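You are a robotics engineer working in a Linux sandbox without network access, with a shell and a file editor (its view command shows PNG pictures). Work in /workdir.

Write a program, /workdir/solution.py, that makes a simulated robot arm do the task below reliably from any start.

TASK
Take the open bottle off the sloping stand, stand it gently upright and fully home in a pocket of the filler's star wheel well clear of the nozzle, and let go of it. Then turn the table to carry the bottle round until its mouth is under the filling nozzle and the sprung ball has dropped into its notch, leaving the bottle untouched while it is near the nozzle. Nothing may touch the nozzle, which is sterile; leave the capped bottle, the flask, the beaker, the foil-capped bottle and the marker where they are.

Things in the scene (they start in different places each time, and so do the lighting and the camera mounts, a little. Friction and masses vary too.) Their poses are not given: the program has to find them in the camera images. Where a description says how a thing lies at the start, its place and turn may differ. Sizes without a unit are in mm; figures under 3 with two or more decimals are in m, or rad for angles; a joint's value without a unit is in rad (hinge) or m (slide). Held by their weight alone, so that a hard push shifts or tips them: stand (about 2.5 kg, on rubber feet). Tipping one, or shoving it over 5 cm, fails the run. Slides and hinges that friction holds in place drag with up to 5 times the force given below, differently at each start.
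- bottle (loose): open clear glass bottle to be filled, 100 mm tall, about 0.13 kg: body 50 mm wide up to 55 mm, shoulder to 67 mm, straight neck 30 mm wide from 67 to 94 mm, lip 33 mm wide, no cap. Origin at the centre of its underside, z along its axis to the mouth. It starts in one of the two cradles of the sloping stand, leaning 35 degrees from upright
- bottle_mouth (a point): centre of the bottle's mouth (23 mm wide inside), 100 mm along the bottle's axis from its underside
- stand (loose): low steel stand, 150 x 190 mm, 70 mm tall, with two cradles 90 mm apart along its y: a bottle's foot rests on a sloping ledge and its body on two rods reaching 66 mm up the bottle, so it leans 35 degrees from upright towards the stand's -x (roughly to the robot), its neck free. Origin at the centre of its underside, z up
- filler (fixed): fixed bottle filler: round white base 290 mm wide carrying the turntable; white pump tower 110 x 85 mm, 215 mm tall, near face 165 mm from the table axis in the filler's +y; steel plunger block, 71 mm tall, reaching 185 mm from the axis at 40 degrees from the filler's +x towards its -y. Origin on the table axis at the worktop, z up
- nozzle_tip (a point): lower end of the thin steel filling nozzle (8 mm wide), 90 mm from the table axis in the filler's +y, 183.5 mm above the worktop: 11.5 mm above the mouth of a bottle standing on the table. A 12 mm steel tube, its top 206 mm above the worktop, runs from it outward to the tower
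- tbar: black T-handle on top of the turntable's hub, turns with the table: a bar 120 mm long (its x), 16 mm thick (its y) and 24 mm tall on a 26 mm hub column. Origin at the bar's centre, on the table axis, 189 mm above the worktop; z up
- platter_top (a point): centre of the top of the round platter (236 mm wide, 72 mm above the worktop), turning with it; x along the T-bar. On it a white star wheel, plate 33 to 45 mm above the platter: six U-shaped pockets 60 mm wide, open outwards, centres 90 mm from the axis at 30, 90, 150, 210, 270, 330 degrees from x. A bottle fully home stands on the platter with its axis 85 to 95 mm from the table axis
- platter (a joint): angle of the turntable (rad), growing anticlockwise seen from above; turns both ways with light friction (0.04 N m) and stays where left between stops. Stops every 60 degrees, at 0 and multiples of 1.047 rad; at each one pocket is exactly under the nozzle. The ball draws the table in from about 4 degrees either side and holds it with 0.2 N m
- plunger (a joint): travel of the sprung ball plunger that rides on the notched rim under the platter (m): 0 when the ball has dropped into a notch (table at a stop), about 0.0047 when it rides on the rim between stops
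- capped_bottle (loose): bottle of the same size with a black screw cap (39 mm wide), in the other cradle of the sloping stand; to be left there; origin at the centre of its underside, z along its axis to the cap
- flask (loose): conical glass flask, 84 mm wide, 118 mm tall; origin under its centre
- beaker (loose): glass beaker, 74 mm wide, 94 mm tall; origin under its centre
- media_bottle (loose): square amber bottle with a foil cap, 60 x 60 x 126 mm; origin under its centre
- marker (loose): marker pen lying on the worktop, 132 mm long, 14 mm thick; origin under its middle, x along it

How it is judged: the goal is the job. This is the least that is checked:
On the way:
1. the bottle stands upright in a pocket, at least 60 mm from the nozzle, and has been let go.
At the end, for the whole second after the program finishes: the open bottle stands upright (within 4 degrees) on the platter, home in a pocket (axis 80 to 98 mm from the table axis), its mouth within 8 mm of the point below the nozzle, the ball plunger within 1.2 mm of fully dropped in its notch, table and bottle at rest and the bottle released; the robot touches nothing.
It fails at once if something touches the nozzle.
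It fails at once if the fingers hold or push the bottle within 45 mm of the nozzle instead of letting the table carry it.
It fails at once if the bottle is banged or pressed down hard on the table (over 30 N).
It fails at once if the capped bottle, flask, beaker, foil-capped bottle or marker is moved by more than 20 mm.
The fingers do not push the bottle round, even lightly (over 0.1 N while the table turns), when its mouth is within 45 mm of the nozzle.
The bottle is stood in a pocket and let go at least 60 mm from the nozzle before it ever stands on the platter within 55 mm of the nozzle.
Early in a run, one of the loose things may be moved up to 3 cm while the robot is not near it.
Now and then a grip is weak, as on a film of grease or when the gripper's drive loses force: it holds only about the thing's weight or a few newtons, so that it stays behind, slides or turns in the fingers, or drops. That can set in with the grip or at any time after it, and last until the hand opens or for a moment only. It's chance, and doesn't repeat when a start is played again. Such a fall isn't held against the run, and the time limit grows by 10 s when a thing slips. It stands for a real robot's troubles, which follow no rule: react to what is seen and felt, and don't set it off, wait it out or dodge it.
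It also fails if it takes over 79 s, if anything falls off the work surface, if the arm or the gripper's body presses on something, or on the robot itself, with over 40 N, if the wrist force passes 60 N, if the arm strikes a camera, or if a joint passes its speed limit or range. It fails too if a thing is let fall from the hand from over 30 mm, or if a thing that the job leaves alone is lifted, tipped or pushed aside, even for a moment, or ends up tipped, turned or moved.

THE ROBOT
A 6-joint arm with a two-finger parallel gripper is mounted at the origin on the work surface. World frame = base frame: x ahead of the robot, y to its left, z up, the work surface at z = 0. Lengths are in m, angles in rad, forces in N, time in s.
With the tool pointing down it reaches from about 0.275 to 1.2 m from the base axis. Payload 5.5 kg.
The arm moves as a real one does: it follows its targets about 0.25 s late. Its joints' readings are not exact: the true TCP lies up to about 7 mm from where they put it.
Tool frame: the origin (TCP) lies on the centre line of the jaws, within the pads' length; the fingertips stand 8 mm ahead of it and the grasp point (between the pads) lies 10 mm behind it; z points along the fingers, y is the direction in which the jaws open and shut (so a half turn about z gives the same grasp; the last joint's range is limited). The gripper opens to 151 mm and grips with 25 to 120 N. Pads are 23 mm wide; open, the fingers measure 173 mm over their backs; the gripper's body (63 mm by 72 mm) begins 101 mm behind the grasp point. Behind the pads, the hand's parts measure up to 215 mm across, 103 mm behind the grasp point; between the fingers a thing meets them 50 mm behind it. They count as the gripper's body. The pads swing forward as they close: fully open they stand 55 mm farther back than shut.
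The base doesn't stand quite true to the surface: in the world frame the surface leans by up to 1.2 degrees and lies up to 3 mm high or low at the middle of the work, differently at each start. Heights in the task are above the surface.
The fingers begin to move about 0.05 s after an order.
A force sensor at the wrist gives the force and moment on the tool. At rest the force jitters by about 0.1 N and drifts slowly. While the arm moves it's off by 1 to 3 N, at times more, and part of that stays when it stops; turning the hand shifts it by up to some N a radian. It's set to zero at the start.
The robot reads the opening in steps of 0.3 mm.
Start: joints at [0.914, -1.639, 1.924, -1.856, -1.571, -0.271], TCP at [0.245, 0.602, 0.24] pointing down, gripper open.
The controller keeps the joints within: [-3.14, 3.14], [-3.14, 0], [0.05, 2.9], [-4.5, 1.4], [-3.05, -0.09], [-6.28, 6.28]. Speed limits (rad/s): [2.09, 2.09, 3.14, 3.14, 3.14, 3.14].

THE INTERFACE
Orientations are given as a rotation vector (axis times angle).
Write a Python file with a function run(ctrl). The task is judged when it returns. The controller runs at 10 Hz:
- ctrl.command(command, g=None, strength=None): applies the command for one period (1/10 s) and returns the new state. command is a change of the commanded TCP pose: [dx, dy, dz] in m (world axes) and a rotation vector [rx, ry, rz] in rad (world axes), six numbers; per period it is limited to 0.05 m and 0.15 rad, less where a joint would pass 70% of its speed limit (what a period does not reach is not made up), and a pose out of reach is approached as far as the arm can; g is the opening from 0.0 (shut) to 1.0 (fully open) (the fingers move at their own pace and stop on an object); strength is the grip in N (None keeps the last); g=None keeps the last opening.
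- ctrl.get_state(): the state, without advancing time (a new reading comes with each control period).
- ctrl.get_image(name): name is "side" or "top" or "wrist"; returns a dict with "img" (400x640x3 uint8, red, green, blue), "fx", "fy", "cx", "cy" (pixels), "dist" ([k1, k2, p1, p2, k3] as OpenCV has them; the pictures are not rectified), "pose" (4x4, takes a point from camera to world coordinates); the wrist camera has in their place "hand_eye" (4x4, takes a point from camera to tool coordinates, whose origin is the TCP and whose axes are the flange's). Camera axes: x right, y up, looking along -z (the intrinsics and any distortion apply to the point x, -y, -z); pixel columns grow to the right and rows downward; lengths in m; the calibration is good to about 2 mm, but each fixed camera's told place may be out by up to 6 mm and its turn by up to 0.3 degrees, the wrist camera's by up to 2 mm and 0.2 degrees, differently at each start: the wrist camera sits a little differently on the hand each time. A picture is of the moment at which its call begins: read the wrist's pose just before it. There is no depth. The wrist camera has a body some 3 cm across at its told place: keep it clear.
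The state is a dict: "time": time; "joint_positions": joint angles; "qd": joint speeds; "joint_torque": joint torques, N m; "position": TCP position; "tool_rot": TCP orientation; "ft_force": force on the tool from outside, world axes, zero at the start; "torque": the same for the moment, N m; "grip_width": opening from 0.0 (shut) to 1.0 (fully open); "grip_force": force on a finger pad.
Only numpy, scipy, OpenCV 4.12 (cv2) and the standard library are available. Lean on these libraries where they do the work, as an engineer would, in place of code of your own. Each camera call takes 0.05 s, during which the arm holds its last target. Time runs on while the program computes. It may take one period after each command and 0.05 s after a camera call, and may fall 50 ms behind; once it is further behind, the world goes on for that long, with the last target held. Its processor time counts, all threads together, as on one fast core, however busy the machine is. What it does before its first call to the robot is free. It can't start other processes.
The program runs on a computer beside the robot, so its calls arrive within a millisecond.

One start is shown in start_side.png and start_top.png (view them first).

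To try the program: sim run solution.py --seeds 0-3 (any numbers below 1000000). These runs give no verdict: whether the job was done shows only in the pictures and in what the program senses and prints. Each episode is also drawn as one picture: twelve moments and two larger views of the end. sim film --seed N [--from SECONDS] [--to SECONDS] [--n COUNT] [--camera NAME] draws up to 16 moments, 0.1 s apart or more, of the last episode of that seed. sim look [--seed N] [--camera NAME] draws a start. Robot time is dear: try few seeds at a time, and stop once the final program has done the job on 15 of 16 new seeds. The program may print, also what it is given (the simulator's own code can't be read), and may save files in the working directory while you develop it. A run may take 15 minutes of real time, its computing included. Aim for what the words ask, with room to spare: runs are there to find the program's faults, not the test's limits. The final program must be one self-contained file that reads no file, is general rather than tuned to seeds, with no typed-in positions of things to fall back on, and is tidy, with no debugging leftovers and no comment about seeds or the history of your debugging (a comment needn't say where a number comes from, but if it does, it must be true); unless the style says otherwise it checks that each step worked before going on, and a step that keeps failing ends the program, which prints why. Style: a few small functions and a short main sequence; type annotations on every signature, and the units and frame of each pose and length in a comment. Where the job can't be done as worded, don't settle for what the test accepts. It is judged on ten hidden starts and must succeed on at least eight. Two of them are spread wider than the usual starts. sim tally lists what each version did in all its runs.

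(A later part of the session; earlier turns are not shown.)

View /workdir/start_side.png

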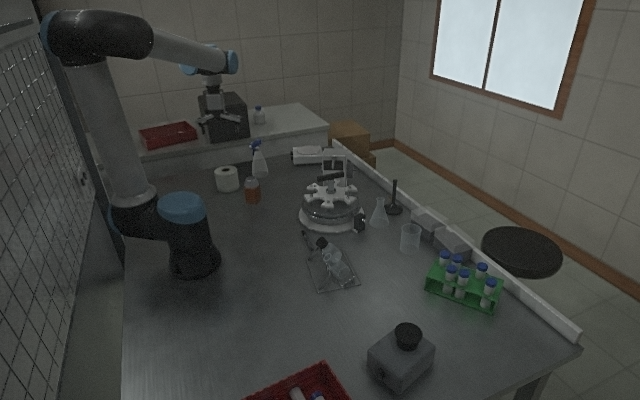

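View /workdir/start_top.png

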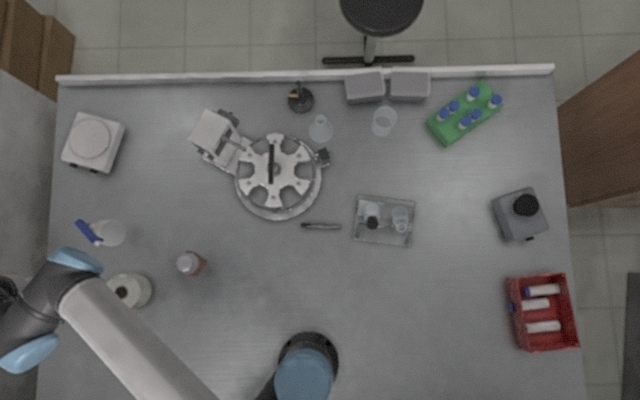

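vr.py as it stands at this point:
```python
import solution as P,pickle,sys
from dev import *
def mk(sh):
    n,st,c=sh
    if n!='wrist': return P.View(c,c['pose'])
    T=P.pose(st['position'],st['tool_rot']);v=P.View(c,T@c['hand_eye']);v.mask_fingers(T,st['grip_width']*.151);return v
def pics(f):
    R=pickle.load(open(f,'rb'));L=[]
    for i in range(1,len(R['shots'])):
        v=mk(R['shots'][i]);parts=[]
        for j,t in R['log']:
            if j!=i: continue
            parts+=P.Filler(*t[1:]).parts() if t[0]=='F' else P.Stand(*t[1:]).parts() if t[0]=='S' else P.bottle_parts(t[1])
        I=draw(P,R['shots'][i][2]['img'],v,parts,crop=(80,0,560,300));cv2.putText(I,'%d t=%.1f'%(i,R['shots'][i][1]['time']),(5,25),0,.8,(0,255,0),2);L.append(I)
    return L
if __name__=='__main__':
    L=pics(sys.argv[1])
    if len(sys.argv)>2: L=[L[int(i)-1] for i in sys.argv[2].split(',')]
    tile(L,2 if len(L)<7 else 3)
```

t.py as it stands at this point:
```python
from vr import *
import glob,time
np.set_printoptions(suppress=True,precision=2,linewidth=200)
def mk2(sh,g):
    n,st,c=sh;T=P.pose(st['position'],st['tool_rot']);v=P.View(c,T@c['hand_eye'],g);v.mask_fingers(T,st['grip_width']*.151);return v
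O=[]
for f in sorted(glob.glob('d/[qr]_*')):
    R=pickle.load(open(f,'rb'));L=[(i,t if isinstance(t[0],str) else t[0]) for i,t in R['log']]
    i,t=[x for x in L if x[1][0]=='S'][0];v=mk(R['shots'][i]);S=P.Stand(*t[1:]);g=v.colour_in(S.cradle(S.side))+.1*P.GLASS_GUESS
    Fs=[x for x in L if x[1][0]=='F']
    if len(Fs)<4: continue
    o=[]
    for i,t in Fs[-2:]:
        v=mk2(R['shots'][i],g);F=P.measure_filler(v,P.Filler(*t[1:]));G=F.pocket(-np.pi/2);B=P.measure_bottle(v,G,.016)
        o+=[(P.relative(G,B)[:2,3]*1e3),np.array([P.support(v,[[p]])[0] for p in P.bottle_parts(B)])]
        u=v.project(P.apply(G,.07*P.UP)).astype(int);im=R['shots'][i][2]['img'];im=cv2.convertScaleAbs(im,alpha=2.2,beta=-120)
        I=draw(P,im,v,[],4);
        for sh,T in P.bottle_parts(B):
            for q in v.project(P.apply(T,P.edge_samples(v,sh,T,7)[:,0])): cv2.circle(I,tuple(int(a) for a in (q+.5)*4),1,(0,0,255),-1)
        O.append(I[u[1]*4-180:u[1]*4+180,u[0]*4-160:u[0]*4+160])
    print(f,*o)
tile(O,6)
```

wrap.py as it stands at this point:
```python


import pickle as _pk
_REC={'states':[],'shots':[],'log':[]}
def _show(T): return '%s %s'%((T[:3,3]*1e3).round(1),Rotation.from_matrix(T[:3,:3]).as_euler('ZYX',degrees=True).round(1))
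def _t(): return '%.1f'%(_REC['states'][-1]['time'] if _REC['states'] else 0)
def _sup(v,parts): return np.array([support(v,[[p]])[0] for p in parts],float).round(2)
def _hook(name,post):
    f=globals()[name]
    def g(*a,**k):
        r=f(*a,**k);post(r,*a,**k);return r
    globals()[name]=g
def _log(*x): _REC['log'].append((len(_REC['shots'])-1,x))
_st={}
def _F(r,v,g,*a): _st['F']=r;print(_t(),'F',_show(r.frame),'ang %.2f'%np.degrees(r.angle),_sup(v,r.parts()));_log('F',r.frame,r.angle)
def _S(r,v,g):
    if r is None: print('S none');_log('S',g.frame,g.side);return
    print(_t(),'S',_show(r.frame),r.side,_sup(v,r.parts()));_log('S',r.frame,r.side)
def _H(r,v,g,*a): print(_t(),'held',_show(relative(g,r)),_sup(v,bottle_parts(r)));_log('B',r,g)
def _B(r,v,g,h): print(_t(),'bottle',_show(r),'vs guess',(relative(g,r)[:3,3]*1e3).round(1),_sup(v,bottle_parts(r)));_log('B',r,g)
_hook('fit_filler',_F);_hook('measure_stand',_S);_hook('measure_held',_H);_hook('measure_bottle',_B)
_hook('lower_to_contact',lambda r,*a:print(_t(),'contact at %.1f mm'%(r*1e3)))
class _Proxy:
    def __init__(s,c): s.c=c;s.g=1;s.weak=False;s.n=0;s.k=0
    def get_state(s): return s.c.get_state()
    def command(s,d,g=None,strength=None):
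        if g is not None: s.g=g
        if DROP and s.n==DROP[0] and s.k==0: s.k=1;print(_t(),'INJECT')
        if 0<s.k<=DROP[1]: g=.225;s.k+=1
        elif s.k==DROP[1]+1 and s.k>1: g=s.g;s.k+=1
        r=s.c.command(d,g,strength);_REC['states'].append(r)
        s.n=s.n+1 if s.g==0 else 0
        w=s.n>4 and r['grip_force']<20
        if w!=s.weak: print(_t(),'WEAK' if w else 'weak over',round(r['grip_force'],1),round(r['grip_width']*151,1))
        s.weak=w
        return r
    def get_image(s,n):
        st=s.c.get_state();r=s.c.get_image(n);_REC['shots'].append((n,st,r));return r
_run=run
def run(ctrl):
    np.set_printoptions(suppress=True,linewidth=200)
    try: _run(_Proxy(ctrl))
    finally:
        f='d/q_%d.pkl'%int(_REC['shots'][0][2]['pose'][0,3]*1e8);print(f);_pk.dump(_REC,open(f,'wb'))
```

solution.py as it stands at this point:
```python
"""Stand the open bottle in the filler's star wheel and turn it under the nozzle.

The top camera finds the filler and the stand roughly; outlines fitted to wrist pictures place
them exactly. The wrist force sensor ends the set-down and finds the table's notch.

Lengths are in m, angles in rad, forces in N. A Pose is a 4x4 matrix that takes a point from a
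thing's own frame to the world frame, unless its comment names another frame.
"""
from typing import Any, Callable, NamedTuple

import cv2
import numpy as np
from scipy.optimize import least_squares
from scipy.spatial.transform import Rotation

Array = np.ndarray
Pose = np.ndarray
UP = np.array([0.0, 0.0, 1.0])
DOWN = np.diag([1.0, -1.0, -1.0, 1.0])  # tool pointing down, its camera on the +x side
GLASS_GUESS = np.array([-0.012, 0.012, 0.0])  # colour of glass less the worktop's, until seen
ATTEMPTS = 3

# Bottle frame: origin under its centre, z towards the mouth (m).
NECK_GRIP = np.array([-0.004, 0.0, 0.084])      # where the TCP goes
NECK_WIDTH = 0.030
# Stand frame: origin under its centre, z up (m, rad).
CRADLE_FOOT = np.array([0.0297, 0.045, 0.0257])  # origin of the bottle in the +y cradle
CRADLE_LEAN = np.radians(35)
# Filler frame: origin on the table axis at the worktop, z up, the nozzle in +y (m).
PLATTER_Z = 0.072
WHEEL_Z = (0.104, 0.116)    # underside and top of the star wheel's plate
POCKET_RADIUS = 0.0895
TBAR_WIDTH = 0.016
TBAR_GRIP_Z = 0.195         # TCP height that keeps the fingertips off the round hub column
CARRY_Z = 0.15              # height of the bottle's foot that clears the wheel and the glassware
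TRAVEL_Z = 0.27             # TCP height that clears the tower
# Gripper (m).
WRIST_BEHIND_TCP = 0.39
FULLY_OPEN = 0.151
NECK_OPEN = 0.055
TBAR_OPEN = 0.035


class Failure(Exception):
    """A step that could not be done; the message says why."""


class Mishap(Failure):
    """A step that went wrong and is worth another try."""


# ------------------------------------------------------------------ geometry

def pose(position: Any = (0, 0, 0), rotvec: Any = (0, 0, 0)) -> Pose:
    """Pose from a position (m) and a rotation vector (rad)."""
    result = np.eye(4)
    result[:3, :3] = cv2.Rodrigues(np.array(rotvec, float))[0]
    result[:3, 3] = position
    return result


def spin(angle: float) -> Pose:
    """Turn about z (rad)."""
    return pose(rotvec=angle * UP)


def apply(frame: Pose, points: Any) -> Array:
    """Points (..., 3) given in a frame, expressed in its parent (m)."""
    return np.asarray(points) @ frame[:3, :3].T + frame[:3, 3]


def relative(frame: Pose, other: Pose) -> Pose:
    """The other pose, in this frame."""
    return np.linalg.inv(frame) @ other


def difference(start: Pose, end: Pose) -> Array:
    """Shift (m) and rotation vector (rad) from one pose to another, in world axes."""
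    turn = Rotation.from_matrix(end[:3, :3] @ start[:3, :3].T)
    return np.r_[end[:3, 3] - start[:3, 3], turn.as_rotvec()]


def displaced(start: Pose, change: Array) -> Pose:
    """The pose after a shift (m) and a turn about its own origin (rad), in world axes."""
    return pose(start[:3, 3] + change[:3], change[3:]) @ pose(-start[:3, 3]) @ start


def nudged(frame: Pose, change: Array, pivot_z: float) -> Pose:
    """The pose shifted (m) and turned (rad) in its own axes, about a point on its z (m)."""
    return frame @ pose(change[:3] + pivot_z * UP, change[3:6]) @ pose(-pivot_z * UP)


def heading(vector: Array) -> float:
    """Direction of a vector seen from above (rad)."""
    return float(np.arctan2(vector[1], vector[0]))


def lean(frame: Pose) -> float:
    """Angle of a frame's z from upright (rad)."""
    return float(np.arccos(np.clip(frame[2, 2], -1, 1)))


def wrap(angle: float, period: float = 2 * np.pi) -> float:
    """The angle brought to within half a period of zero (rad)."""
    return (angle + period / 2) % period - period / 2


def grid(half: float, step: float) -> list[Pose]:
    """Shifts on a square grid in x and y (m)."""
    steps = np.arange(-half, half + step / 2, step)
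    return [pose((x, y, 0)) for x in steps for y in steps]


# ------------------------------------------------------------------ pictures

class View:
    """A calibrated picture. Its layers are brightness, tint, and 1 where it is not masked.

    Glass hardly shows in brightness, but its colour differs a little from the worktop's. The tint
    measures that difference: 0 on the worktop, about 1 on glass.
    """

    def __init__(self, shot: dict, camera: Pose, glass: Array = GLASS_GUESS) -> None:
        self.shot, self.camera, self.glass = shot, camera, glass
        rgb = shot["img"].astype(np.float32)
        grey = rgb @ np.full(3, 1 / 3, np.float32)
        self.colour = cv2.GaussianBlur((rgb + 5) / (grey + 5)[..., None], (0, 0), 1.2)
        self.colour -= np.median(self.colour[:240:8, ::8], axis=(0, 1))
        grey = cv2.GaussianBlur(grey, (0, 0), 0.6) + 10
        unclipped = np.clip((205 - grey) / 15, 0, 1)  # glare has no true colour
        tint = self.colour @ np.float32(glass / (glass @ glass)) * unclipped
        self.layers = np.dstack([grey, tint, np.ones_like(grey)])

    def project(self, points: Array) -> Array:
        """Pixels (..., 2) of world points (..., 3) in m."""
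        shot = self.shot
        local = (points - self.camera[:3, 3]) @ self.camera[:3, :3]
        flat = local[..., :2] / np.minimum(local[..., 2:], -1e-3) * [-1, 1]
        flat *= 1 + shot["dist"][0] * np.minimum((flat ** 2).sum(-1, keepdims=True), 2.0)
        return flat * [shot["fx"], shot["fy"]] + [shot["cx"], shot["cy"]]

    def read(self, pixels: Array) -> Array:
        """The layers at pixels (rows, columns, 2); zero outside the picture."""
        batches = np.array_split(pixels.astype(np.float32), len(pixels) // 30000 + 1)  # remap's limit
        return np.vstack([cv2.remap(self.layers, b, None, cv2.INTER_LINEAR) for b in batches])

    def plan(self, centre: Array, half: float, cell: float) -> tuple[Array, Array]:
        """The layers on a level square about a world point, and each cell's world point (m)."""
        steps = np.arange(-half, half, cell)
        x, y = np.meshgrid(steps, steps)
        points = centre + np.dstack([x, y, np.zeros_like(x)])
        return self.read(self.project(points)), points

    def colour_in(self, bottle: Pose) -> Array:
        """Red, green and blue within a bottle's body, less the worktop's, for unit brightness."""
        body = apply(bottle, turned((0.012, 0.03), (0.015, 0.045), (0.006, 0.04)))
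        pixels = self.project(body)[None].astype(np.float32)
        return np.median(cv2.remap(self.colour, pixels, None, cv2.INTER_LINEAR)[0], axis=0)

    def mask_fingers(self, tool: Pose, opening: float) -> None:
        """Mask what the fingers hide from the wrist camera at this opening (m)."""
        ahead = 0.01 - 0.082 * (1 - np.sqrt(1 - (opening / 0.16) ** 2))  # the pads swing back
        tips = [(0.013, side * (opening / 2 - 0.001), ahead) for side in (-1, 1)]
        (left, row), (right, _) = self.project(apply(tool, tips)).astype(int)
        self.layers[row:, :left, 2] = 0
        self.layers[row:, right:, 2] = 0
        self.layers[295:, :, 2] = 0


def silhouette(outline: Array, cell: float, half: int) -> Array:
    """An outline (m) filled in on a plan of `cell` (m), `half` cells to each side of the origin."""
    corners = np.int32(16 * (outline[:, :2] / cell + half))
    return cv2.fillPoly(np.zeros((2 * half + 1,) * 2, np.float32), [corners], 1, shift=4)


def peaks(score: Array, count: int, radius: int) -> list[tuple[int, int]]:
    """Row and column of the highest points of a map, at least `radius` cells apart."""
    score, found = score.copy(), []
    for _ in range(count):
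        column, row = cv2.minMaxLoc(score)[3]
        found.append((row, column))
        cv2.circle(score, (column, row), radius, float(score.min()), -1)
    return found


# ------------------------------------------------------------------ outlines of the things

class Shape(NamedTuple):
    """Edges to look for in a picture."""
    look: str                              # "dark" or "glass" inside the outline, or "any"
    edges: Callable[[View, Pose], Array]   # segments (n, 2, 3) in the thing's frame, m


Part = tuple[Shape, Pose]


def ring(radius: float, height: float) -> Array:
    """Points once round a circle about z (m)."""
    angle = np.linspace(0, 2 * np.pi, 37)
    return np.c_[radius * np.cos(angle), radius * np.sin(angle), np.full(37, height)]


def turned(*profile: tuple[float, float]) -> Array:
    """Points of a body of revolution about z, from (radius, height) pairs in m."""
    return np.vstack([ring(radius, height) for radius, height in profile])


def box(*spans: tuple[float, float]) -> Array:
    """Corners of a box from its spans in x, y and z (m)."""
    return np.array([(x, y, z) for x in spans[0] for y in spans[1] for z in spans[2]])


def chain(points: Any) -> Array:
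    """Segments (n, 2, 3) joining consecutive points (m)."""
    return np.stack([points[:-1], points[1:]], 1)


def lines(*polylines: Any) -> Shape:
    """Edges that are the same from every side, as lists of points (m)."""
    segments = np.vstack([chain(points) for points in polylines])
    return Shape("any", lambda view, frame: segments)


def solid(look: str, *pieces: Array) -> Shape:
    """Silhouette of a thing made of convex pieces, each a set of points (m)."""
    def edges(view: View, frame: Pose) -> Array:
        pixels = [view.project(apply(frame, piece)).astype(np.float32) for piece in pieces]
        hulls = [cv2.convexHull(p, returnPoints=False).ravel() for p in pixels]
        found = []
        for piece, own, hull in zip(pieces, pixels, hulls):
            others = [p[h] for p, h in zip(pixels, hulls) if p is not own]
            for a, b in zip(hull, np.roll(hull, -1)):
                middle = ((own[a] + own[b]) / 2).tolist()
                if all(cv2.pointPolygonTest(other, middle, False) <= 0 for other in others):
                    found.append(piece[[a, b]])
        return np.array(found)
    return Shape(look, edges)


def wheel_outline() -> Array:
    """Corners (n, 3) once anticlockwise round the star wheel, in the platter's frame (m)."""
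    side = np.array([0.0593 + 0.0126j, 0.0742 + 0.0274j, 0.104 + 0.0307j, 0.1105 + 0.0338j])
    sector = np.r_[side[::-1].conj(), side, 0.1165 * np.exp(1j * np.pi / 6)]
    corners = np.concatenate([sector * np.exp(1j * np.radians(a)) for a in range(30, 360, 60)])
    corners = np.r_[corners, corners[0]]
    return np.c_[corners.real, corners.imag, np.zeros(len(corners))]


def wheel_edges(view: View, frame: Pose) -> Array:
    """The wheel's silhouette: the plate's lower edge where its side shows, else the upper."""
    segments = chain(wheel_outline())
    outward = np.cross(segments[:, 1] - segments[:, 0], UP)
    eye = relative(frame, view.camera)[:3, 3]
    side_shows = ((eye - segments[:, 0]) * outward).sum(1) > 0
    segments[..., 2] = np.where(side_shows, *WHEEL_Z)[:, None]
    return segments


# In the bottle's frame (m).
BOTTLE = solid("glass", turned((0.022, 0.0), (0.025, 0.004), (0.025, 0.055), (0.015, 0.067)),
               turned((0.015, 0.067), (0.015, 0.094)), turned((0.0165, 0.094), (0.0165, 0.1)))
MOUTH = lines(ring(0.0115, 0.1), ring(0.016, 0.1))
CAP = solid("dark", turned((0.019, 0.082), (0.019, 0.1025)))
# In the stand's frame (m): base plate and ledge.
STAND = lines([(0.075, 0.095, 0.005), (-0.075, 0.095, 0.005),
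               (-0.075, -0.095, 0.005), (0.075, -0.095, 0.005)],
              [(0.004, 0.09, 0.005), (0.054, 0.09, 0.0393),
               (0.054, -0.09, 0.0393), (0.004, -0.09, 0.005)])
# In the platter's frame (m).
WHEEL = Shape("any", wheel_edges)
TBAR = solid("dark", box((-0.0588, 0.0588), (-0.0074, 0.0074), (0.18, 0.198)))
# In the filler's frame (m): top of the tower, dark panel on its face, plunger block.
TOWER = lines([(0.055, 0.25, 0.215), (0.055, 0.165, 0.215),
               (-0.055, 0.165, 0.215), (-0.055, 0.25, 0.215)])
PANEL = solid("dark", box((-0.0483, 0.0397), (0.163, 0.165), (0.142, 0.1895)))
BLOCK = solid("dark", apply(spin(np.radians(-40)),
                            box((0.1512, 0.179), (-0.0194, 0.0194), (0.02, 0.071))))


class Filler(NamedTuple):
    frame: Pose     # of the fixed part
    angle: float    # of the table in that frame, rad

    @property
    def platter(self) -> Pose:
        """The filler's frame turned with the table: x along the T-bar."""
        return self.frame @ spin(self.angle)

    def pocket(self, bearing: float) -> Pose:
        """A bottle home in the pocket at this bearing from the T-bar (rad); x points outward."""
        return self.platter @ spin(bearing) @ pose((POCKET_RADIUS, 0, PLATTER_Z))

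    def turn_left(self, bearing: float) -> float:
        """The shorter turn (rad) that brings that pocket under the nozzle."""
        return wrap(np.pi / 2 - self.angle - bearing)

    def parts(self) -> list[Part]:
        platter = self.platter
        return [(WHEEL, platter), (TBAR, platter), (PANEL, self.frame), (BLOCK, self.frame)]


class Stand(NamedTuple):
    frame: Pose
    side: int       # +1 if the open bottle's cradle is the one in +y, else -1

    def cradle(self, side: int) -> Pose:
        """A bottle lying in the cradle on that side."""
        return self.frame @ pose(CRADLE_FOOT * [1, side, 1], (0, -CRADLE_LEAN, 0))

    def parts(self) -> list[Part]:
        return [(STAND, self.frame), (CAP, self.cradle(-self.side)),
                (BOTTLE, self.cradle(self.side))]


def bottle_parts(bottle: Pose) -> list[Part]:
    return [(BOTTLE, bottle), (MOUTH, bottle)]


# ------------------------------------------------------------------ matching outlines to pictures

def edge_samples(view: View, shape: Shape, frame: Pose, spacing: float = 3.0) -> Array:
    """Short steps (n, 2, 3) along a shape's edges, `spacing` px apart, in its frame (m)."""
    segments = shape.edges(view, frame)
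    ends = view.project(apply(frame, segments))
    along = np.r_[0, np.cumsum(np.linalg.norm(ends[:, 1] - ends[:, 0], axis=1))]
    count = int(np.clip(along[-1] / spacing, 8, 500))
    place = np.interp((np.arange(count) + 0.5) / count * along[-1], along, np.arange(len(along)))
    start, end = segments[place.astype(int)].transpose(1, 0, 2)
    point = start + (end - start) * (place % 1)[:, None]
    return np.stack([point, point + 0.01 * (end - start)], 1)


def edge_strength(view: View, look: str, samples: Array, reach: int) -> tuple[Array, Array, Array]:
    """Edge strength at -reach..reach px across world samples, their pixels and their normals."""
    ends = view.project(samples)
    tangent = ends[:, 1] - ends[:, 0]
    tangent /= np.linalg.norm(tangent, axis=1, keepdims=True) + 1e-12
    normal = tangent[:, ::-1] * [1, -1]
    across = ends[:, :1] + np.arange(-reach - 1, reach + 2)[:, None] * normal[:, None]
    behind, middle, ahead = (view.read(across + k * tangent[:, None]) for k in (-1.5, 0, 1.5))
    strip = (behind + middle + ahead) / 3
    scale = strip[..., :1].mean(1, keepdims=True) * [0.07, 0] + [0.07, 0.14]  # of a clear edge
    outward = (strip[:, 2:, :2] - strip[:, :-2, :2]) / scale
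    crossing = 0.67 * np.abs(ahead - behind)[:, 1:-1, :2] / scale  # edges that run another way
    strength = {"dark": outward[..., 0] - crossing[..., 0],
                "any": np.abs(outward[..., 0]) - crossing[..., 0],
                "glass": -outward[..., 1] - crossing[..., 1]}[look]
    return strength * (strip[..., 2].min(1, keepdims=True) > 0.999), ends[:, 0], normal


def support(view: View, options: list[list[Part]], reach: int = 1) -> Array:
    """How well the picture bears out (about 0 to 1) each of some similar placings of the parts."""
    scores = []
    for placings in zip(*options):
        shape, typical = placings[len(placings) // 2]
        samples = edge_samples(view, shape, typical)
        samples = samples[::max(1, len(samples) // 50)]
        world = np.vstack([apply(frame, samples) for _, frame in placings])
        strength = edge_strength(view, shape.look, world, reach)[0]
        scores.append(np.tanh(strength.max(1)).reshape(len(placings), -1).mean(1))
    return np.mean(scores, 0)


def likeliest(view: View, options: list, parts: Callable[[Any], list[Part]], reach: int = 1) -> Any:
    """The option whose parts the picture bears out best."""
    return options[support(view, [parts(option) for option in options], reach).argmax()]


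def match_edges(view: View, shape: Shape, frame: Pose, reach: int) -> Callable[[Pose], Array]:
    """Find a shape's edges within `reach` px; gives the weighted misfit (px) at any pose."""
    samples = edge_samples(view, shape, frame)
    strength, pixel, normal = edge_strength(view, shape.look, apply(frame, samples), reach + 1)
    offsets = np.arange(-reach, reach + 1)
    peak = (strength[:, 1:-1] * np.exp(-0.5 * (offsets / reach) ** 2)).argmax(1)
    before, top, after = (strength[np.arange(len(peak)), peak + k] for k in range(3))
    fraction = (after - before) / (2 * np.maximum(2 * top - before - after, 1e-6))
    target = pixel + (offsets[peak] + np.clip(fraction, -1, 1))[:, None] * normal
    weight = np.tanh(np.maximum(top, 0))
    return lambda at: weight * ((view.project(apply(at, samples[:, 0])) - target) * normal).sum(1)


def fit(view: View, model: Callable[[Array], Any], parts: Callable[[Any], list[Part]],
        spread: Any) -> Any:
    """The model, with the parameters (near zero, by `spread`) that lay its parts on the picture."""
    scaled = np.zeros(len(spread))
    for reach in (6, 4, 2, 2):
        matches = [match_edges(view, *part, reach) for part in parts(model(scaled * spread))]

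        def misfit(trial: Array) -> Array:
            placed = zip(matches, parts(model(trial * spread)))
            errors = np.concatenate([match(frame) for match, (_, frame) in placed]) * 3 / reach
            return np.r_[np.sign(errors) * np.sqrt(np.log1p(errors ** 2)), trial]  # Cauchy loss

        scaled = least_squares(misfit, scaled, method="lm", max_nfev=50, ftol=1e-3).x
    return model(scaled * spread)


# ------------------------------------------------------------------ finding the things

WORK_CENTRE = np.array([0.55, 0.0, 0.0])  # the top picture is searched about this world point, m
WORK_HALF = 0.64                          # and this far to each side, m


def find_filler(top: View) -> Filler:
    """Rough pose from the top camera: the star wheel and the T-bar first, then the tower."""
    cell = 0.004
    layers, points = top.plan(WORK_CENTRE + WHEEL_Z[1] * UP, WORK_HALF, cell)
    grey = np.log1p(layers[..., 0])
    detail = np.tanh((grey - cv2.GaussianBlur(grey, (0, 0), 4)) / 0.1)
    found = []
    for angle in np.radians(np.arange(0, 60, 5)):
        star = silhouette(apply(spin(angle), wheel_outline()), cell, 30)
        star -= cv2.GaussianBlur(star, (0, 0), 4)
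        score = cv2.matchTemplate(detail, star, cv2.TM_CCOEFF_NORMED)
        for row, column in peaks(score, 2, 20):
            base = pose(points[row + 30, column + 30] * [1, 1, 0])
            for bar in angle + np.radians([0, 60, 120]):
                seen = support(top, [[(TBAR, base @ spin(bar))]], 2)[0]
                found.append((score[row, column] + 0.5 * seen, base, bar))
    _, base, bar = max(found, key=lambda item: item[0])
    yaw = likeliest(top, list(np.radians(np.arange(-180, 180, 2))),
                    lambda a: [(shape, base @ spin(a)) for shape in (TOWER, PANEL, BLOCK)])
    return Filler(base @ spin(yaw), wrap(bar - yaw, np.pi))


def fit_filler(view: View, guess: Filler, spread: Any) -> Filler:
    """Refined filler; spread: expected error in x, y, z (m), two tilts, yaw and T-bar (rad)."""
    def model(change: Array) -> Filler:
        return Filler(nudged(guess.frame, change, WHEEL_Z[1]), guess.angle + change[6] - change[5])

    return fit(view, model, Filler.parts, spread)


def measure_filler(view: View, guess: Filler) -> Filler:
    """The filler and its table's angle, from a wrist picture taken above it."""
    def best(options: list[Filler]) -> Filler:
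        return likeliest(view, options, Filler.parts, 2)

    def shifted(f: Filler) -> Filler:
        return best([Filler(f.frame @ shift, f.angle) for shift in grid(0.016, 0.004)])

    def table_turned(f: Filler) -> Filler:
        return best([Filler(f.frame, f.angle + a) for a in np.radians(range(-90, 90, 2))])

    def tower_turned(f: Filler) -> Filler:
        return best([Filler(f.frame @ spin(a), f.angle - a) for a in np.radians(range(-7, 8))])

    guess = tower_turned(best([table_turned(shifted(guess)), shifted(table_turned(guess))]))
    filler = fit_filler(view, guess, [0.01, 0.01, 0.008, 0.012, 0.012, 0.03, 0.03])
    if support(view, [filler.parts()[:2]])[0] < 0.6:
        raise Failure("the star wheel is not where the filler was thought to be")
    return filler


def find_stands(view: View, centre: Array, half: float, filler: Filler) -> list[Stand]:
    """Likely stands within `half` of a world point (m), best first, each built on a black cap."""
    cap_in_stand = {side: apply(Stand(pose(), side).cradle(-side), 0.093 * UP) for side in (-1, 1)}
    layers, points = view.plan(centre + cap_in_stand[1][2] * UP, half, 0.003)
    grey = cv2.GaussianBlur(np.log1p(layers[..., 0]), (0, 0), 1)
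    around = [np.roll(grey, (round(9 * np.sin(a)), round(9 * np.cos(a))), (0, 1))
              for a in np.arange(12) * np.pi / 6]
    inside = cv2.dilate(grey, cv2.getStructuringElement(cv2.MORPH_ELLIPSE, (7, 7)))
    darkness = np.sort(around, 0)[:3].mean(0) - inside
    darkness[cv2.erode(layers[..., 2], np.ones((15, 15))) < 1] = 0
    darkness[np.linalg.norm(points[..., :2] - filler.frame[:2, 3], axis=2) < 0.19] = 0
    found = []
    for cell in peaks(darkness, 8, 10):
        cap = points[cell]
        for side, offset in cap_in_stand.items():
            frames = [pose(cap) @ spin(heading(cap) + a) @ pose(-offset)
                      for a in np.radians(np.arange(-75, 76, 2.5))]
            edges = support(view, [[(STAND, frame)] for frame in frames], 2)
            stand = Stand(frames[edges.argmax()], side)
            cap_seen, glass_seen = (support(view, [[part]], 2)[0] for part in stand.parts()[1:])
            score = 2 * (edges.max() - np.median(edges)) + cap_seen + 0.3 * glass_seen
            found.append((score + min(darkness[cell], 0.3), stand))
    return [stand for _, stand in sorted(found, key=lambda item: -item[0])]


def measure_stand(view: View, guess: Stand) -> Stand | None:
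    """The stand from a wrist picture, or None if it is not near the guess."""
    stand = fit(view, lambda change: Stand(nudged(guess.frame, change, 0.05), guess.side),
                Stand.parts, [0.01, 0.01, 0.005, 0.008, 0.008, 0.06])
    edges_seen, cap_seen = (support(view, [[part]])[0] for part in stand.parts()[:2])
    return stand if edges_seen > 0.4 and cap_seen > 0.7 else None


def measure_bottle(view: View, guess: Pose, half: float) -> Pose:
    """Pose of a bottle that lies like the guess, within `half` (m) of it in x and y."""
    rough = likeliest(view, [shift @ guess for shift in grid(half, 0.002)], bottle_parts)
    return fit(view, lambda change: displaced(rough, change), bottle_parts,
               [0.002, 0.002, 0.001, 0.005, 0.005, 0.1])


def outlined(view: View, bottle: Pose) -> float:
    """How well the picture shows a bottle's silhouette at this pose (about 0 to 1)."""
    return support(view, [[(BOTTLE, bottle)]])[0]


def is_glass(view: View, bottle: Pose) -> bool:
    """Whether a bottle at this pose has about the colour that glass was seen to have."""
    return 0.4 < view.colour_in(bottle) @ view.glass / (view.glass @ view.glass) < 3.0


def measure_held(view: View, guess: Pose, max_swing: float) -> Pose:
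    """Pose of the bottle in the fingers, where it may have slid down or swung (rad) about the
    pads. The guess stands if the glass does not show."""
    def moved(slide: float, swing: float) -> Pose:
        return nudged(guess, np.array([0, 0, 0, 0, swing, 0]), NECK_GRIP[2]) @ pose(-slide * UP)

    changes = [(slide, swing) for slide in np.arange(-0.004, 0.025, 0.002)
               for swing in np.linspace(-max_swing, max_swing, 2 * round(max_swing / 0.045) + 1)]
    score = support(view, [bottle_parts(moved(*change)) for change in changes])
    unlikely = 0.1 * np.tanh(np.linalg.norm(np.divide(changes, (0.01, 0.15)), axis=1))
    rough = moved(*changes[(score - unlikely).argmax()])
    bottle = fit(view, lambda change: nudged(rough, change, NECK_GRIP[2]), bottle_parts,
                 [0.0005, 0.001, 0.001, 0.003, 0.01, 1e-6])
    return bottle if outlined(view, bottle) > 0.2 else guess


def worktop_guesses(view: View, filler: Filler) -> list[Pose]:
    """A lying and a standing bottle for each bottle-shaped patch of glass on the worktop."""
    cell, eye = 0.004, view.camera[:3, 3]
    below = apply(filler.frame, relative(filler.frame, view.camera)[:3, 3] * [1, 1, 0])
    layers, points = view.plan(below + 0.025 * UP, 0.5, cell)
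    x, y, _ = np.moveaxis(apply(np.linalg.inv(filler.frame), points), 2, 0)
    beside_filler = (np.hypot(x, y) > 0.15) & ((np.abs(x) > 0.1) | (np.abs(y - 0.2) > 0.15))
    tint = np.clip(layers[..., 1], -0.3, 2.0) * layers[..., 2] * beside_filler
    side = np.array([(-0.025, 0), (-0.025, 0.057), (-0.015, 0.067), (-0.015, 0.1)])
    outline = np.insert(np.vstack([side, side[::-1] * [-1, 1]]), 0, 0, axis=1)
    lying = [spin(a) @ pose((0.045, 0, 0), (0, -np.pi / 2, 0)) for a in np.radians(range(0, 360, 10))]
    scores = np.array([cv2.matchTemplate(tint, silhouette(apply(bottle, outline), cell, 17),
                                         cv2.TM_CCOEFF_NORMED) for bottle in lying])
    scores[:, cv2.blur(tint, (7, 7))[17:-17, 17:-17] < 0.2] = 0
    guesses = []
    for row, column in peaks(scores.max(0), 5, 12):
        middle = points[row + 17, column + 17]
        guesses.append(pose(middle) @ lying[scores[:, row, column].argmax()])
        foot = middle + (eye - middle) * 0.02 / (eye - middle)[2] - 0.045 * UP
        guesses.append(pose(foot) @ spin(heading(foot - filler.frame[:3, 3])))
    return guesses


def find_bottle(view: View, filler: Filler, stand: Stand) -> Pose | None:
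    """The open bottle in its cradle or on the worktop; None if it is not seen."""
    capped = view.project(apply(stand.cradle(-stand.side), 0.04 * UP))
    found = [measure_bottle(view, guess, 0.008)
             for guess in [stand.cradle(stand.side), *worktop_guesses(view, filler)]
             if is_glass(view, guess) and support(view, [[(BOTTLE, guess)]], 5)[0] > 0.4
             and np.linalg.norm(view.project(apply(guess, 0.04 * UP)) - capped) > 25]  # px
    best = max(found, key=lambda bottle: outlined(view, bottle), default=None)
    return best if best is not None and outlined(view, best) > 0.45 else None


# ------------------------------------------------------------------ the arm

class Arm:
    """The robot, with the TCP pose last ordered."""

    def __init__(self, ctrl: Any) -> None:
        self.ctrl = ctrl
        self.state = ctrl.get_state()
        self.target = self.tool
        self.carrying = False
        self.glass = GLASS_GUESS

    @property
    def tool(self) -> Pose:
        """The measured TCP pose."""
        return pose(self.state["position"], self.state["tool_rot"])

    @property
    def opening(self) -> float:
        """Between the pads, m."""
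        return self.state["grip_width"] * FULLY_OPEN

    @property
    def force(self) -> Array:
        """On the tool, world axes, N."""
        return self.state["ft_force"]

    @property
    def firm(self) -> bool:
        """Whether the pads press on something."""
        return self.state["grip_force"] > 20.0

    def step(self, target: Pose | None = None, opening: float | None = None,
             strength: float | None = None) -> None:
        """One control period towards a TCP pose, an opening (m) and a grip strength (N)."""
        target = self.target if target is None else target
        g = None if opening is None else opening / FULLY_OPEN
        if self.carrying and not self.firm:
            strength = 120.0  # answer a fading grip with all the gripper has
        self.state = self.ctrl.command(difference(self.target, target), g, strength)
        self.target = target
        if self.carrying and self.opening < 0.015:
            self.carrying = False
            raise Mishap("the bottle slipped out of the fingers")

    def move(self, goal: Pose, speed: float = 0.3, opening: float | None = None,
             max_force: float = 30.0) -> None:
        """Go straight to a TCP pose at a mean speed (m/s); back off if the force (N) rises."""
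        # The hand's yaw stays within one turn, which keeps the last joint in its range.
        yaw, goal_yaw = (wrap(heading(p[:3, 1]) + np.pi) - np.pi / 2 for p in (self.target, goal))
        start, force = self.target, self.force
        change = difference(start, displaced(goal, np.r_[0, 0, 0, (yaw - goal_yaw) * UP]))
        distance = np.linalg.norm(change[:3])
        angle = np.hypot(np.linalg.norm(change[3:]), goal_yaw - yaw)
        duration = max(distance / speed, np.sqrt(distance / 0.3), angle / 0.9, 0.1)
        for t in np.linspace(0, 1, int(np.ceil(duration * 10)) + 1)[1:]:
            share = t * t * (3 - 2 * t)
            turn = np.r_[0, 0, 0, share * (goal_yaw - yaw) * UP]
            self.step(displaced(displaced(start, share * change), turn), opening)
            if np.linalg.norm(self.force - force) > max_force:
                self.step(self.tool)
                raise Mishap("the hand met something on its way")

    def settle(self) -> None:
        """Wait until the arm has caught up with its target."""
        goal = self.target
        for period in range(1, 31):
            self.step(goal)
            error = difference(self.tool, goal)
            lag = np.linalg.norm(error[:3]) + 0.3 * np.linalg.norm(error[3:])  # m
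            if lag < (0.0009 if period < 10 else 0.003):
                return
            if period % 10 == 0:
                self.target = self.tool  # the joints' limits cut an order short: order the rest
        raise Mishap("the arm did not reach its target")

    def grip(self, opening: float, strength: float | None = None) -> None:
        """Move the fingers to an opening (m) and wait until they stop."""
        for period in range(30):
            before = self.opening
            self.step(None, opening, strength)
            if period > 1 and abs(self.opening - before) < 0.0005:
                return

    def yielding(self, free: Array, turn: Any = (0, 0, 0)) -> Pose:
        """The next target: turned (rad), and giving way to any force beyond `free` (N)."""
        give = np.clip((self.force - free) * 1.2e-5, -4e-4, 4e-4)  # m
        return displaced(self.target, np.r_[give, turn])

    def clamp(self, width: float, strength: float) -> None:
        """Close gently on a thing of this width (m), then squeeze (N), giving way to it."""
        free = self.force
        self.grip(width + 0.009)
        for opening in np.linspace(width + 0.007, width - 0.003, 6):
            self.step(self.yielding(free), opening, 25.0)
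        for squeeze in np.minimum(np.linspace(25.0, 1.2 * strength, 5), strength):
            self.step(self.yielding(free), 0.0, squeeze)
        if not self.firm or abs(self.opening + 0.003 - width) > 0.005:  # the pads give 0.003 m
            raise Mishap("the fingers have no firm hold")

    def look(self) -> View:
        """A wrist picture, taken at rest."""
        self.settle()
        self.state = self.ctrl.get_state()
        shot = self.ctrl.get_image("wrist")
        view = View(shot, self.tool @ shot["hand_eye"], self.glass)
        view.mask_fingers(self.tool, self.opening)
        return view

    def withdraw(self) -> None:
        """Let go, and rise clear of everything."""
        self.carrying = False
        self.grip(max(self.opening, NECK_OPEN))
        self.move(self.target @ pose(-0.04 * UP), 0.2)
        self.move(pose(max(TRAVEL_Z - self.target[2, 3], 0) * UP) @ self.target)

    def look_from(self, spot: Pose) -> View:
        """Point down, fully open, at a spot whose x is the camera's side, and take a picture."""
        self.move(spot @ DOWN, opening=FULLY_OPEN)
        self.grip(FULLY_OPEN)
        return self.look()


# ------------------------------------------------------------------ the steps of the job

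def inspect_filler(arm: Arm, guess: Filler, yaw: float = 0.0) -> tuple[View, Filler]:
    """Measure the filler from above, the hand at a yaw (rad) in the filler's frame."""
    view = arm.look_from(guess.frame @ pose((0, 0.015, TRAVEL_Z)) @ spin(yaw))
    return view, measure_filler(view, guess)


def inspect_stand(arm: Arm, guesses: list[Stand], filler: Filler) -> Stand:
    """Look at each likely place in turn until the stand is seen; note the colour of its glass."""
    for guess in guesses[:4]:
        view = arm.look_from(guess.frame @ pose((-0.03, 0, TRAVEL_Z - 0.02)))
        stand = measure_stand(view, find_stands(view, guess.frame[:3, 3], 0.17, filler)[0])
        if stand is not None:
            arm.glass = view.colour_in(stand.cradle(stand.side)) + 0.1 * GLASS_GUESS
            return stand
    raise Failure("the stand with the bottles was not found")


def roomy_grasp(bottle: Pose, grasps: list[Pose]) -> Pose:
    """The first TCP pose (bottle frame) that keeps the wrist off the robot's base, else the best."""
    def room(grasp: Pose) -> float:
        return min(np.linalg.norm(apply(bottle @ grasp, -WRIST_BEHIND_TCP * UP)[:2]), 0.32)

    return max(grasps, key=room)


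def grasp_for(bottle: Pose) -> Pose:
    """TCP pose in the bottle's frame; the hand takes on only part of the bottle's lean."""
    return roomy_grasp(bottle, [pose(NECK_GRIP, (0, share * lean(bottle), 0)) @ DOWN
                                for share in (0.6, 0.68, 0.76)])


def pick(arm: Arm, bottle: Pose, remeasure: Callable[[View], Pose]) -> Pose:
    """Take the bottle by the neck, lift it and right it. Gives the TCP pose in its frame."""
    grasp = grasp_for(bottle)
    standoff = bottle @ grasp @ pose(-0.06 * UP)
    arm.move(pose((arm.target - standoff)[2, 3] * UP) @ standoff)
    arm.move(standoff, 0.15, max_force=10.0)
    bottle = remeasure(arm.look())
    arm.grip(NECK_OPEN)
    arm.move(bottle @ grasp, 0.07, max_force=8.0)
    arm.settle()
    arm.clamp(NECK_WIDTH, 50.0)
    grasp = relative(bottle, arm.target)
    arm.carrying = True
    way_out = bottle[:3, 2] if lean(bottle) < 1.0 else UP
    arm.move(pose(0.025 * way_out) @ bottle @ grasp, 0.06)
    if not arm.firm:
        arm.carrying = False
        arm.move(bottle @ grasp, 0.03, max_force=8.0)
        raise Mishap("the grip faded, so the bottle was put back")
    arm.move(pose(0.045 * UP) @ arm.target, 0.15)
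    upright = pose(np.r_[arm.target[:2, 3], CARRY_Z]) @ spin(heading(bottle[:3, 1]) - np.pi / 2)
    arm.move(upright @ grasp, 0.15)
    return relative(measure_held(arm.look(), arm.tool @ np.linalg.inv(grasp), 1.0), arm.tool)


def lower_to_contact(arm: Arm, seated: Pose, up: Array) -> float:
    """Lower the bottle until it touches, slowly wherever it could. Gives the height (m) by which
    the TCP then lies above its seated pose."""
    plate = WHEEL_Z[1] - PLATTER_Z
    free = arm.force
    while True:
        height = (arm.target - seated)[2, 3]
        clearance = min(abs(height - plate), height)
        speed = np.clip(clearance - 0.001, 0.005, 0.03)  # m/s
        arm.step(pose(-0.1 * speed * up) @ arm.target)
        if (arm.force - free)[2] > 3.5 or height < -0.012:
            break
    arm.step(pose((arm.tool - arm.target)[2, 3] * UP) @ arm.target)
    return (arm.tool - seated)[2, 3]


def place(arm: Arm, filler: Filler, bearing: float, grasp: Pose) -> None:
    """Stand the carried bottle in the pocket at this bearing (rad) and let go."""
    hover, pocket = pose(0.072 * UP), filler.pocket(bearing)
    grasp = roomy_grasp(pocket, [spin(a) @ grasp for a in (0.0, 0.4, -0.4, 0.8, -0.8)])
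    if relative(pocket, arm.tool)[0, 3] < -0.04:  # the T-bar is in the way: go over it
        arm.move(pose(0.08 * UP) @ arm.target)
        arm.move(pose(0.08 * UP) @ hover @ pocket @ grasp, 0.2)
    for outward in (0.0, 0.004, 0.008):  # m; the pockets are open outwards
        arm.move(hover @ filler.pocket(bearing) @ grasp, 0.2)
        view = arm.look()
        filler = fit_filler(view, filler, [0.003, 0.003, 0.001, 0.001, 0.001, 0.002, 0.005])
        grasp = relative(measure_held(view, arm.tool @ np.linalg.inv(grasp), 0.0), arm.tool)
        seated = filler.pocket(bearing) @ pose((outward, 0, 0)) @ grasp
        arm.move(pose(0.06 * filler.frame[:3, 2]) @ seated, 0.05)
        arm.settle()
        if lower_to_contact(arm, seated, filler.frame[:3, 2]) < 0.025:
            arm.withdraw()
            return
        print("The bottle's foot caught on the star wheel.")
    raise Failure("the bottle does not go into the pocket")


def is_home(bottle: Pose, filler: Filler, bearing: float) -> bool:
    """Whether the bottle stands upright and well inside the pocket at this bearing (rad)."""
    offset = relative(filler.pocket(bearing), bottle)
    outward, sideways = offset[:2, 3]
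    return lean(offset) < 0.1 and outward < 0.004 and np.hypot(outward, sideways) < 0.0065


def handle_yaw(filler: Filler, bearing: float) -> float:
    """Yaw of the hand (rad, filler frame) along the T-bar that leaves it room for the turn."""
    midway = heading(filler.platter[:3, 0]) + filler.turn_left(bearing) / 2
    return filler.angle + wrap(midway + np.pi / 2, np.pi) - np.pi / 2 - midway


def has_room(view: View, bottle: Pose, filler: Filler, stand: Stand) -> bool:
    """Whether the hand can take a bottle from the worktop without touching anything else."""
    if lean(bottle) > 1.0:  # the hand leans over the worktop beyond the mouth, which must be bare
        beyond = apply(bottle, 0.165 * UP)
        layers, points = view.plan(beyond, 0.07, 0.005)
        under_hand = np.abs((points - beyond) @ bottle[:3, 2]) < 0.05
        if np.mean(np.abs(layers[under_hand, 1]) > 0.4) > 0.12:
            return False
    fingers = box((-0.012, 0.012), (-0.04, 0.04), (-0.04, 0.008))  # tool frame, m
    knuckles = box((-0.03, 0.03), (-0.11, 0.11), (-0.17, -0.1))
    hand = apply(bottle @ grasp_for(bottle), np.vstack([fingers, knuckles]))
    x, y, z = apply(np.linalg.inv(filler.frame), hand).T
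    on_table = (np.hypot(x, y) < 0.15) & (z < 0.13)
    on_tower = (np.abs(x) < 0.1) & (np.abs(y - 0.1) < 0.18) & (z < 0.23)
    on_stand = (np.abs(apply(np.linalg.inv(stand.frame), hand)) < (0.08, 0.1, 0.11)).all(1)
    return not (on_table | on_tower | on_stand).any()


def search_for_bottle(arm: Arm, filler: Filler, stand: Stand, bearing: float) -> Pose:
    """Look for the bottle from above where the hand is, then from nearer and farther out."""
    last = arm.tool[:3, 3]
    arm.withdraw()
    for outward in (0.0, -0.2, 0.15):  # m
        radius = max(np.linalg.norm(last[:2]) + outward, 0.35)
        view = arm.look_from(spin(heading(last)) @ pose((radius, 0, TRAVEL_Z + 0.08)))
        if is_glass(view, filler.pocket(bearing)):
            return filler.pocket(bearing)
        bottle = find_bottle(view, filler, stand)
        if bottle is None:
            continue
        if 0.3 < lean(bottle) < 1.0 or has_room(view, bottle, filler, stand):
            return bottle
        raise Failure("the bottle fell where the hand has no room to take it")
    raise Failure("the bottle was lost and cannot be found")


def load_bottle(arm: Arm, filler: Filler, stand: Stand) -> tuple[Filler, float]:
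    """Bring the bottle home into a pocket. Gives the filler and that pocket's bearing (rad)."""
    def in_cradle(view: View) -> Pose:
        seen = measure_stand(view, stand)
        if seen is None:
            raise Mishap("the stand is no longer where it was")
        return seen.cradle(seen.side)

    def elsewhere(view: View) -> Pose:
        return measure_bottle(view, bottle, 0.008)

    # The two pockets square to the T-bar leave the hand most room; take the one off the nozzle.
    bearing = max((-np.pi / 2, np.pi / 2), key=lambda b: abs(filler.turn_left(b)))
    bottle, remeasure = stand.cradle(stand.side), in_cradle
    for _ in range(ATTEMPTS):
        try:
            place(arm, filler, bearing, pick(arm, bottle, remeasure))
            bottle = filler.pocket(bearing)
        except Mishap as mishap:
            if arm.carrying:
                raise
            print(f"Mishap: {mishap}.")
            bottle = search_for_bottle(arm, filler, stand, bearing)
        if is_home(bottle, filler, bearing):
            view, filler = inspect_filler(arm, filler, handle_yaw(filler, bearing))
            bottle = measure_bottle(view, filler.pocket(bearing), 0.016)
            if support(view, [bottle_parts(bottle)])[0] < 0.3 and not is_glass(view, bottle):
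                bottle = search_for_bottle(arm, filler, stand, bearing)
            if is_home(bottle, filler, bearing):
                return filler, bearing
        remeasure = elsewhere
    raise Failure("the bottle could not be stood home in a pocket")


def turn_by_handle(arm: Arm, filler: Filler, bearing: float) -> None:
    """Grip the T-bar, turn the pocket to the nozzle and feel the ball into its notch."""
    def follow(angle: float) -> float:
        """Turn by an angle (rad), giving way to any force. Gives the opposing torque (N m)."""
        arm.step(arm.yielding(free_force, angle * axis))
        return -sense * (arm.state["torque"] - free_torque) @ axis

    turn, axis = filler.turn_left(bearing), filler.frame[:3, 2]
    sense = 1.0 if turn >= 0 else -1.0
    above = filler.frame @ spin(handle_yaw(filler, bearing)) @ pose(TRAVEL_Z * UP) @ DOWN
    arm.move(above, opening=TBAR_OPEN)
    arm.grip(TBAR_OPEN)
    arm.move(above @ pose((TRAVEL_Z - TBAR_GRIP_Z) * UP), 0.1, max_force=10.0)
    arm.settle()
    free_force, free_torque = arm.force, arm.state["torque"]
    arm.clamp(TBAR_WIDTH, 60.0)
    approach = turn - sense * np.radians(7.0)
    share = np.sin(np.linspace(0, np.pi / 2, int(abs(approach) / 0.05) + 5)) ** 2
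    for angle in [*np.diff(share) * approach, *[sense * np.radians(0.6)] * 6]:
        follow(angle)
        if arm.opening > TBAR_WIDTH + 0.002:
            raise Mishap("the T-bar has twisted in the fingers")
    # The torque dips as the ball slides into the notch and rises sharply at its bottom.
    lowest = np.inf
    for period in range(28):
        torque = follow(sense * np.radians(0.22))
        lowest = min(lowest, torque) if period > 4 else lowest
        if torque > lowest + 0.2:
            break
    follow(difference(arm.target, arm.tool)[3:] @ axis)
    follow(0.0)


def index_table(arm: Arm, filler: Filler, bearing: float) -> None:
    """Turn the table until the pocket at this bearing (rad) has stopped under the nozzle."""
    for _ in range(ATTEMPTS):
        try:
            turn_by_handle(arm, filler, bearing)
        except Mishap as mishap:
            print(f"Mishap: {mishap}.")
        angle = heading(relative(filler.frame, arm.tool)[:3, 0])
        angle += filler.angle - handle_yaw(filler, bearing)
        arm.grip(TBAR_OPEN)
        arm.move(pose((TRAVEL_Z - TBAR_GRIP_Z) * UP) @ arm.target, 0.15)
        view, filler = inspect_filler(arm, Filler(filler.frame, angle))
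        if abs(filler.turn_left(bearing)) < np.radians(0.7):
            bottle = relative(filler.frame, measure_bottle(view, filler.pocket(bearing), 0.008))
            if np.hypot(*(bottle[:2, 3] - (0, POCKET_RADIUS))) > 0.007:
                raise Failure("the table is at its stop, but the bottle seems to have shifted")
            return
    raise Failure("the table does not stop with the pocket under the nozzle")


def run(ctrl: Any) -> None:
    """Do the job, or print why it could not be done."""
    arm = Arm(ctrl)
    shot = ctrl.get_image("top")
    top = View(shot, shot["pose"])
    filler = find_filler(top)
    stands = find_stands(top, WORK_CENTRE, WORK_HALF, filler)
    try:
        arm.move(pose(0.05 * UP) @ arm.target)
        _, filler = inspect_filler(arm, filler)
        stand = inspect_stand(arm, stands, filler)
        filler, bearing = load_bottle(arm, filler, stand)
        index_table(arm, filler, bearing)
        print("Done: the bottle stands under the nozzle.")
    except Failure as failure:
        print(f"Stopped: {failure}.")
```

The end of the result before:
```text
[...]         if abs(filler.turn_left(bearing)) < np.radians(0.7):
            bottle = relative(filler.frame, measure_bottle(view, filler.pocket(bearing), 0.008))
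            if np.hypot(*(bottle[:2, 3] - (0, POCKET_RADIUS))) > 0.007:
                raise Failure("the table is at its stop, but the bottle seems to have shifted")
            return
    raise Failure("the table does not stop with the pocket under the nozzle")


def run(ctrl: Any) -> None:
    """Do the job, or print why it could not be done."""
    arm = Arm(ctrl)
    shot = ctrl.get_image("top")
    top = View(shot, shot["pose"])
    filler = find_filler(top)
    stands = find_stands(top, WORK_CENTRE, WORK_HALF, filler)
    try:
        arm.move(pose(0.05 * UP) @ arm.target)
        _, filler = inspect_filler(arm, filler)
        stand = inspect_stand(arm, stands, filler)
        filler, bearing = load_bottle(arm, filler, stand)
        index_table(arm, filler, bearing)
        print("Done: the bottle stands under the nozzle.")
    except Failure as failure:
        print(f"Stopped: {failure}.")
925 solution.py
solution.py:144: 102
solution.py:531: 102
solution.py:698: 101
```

```bash
cd /workdir; python3 - <<'E'
s=open('solution.py').read()
def cut(a,b,new):
    global s
    i=s.index(a);j=s.index(b,i);s=s[:i]+new+s[j:]
def rep(a,b):
    global s
    assert a in s,a
    s=s.replace(a,b)
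rep("        self.carrying = False\n        self.glass = GLASS_GUESS\n","""        self.carrying = False       # the bottle
        self.grip_faded = False     # since the fingers last closed
        self.glass = GLASS_GUESS    # its colour in the wrist camera
""")
rep("            strength = 120.0  # answer a fading grip with all the gripper has","            self.grip_faded, strength = True, 120.0  # answer with all the gripper has")
rep("def grip(self, opening: float, strength: float | None = None)","def grip(self, opening: float)")
rep("self.step(None, opening, strength)","self.step(None, opening)")
rep("        free = self.force\n        self.grip(width","        free, self.grip_faded = self.force, False\n        self.grip(width")
rep("arm.move(bottle @ grasp, 0.03, max_force=8.0)","arm.move(bottle @ grasp, 0.005, max_force=5.0)")
cut("    standoff = bottle @ grasp","    arm.move(bottle @ grasp, 0.07",'''    standoff = grasp @ pose(-0.06 * UP)
    arm.move(pose((arm.target - bottle @ standoff)[2, 3] * UP) @ bottle @ standoff)
    arm.move(bottle @ standoff, 0.15, max_force=10.0)
    bottle = remeasure(arm.look())
    arm.move(bottle @ standoff, opening=NECK_OPEN)
    arm.grip(NECK_OPEN)
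''')
cut("    plate = WHEEL_Z[1] - PLATTER_Z","def place(",'''    plate, free = WHEEL_Z[1] - PLATTER_Z, arm.force[2]
    while (height := (arm.target - seated)[2, 3]) > -0.012:
        clearance = 0.0 if arm.grip_faded else min(abs(height - plate), height)
        speed = np.clip(clearance - 0.001, 0.005, 0.03)  # m/s
        arm.step(pose(-0.1 * speed * up) @ arm.target)
        if arm.force[2] - free > 3.5:
            arm.step(pose((arm.tool - arm.target)[2, 3] * UP) @ arm.target)
            arm.step()
            if arm.force[2] - free > 2.0:  # it lasts, so it was not the arm's own motion
                break
    return (arm.tool - seated)[2, 3]


''')
cut("def measure_stand(","def measure_bottle(",'''def measure_stand(view: View, near: Array, filler: Filler) -> Stand | None:
    """The stand from a wrist picture, or None if it is not seen near that world point (m)."""
    guess = find_stands(view, near, 0.17, filler)[0]
    stand = fit(view, lambda change: Stand(nudged(guess.frame, change, 0.05), guess.side),
                Stand.parts, [0.01, 0.01, 0.005, 0.012, 0.012, 0.06])
    edges_seen, cap_seen = (support(view, [[part]])[0] for part in stand.parts()[:2])
    return stand if edges_seen > 0.4 and cap_seen > 0.7 else None


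''')
rep("measure_stand(view, find_stands(view, guess.frame[:3, 3], 0.17, filler)[0])","measure_stand(view, guess.frame[:3, 3], filler)")
rep("measure_stand(view, stand)","measure_stand(view, stand.frame[:3, 3], filler)")
rep("        batches = np.array_split(pixels.astype(np.float32), len(pixels) // 30000 + 1)  # remap's limit\n","        # cv2.remap takes fewer than 32767 rows at a time.\n        batches = np.array_split(pixels.astype(np.float32), len(pixels) // 30000 + 1)\n")
rep("    lying = [spin(a) @ pose((0.045, 0, 0), (0, -np.pi / 2, 0)) for a in np.radians(range(0, 360, 10))]","    lying = [spin(a) @ pose((0.045, 0, 0), (0, -np.pi / 2, 0))\n             for a in np.radians(range(0, 360, 10))]")
rep('"""The first TCP pose (bottle frame) that keeps the wrist off the robot\'s base, else the best."""','"""The first TCP pose (bottle frame) with the wrist well off the base, else the farthest."""')
open('solution.py','w').write(s)
s=open('wrap.py').read()
rep("def _S(r,v,g):\n    if r is None: print('S none');_log('S',g.frame,g.side);return","def _S(r,v,*g):\n    if r is None: print('S none');return")
open('wrap.py','w').write(s)
E
cat > t.py <<'E'
from vr import *
import glob,time
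np.set_printoptions(suppress=True,precision=2,linewidth=200)
for f in sorted(glob.glob('d/[qr]_*')):
    R=pickle.load(open(f,'rb'));L=[(i,t if isinstance(t[0],str) else t[0]) for i,t in R['log']];F=P.Filler(*L[0][1][1:]);o=[]
    for i,t in [x for x in L if x[1][0]=='S'][:2]:
        v=mk(R['shots'][i]);S=P.Stand(*t[1:]);t0=time.time();r=P.measure_stand(v,S.frame[:3,3],F)
        o+=[None] if r is None else [(r.cradle(r.side)-S.cradle(S.side))[:3]@[0,0,.084,1]*1e3,round(time.time()-t0,2)]
    print(f,*o)
E
python3 t.py
```

```text
d/q_24123280.pkl [ 0.18 -0.05  0.09] 0.3 [-0.04 -0.06 -0.07] 0.3
d/q_25785697.pkl [-0.07  0.04  0.07] 0.31 [0.06 0.04 0.05] 0.31
d/q_26149685.pkl [ 0.06 -0.02  0.2 ] 0.32 [ 0.2  -0.08 -0.23] 0.32
d/q_26613211.pkl [-0.13  0.11 -0.03] 0.29 [ 0.04  0.02 -0.09] 0.29
d/q_27334783.pkl [-0.05 -0.04 -1.4 ] 0.31 [ 0.03  0.09 -0.69] 0.29
d/q_27977693.pkl [-0.02  0.07  0.03] 0.3 [-0.05 -0.09  0.04] 0.31
d/q_28566462.pkl [0.02 0.   0.94] 0.28 [-0.03 -0.09  0.23] 0.3
d/q_28569343.pkl [-0.    0.01  0.06] 0.31 [ 0.   -0.01  0.  ] 0.26
d/q_30205209.pkl [0.02 0.1  0.39] 0.27 [-0.2   0.    0.26] 0.28
d/r_27006841.pkl [0.14 0.01 0.09] 0.29 [-0.07 -0.32 -0.02] 0.27
d/r_29345362.pkl [-0.23 -0.01 -0.56] 0.31 [-0.04 -0.16 -0.12] 0.29
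d/r_30379052.pkl [-0.19  0.08 -0.42] 0.31 [-0.35 -0.27  0.2 ] 0.28
d/r_31054757.pkl [ 4.03 -0.41 11.13] 0.32 [-0.2   0.04  0.15] 0.3
```

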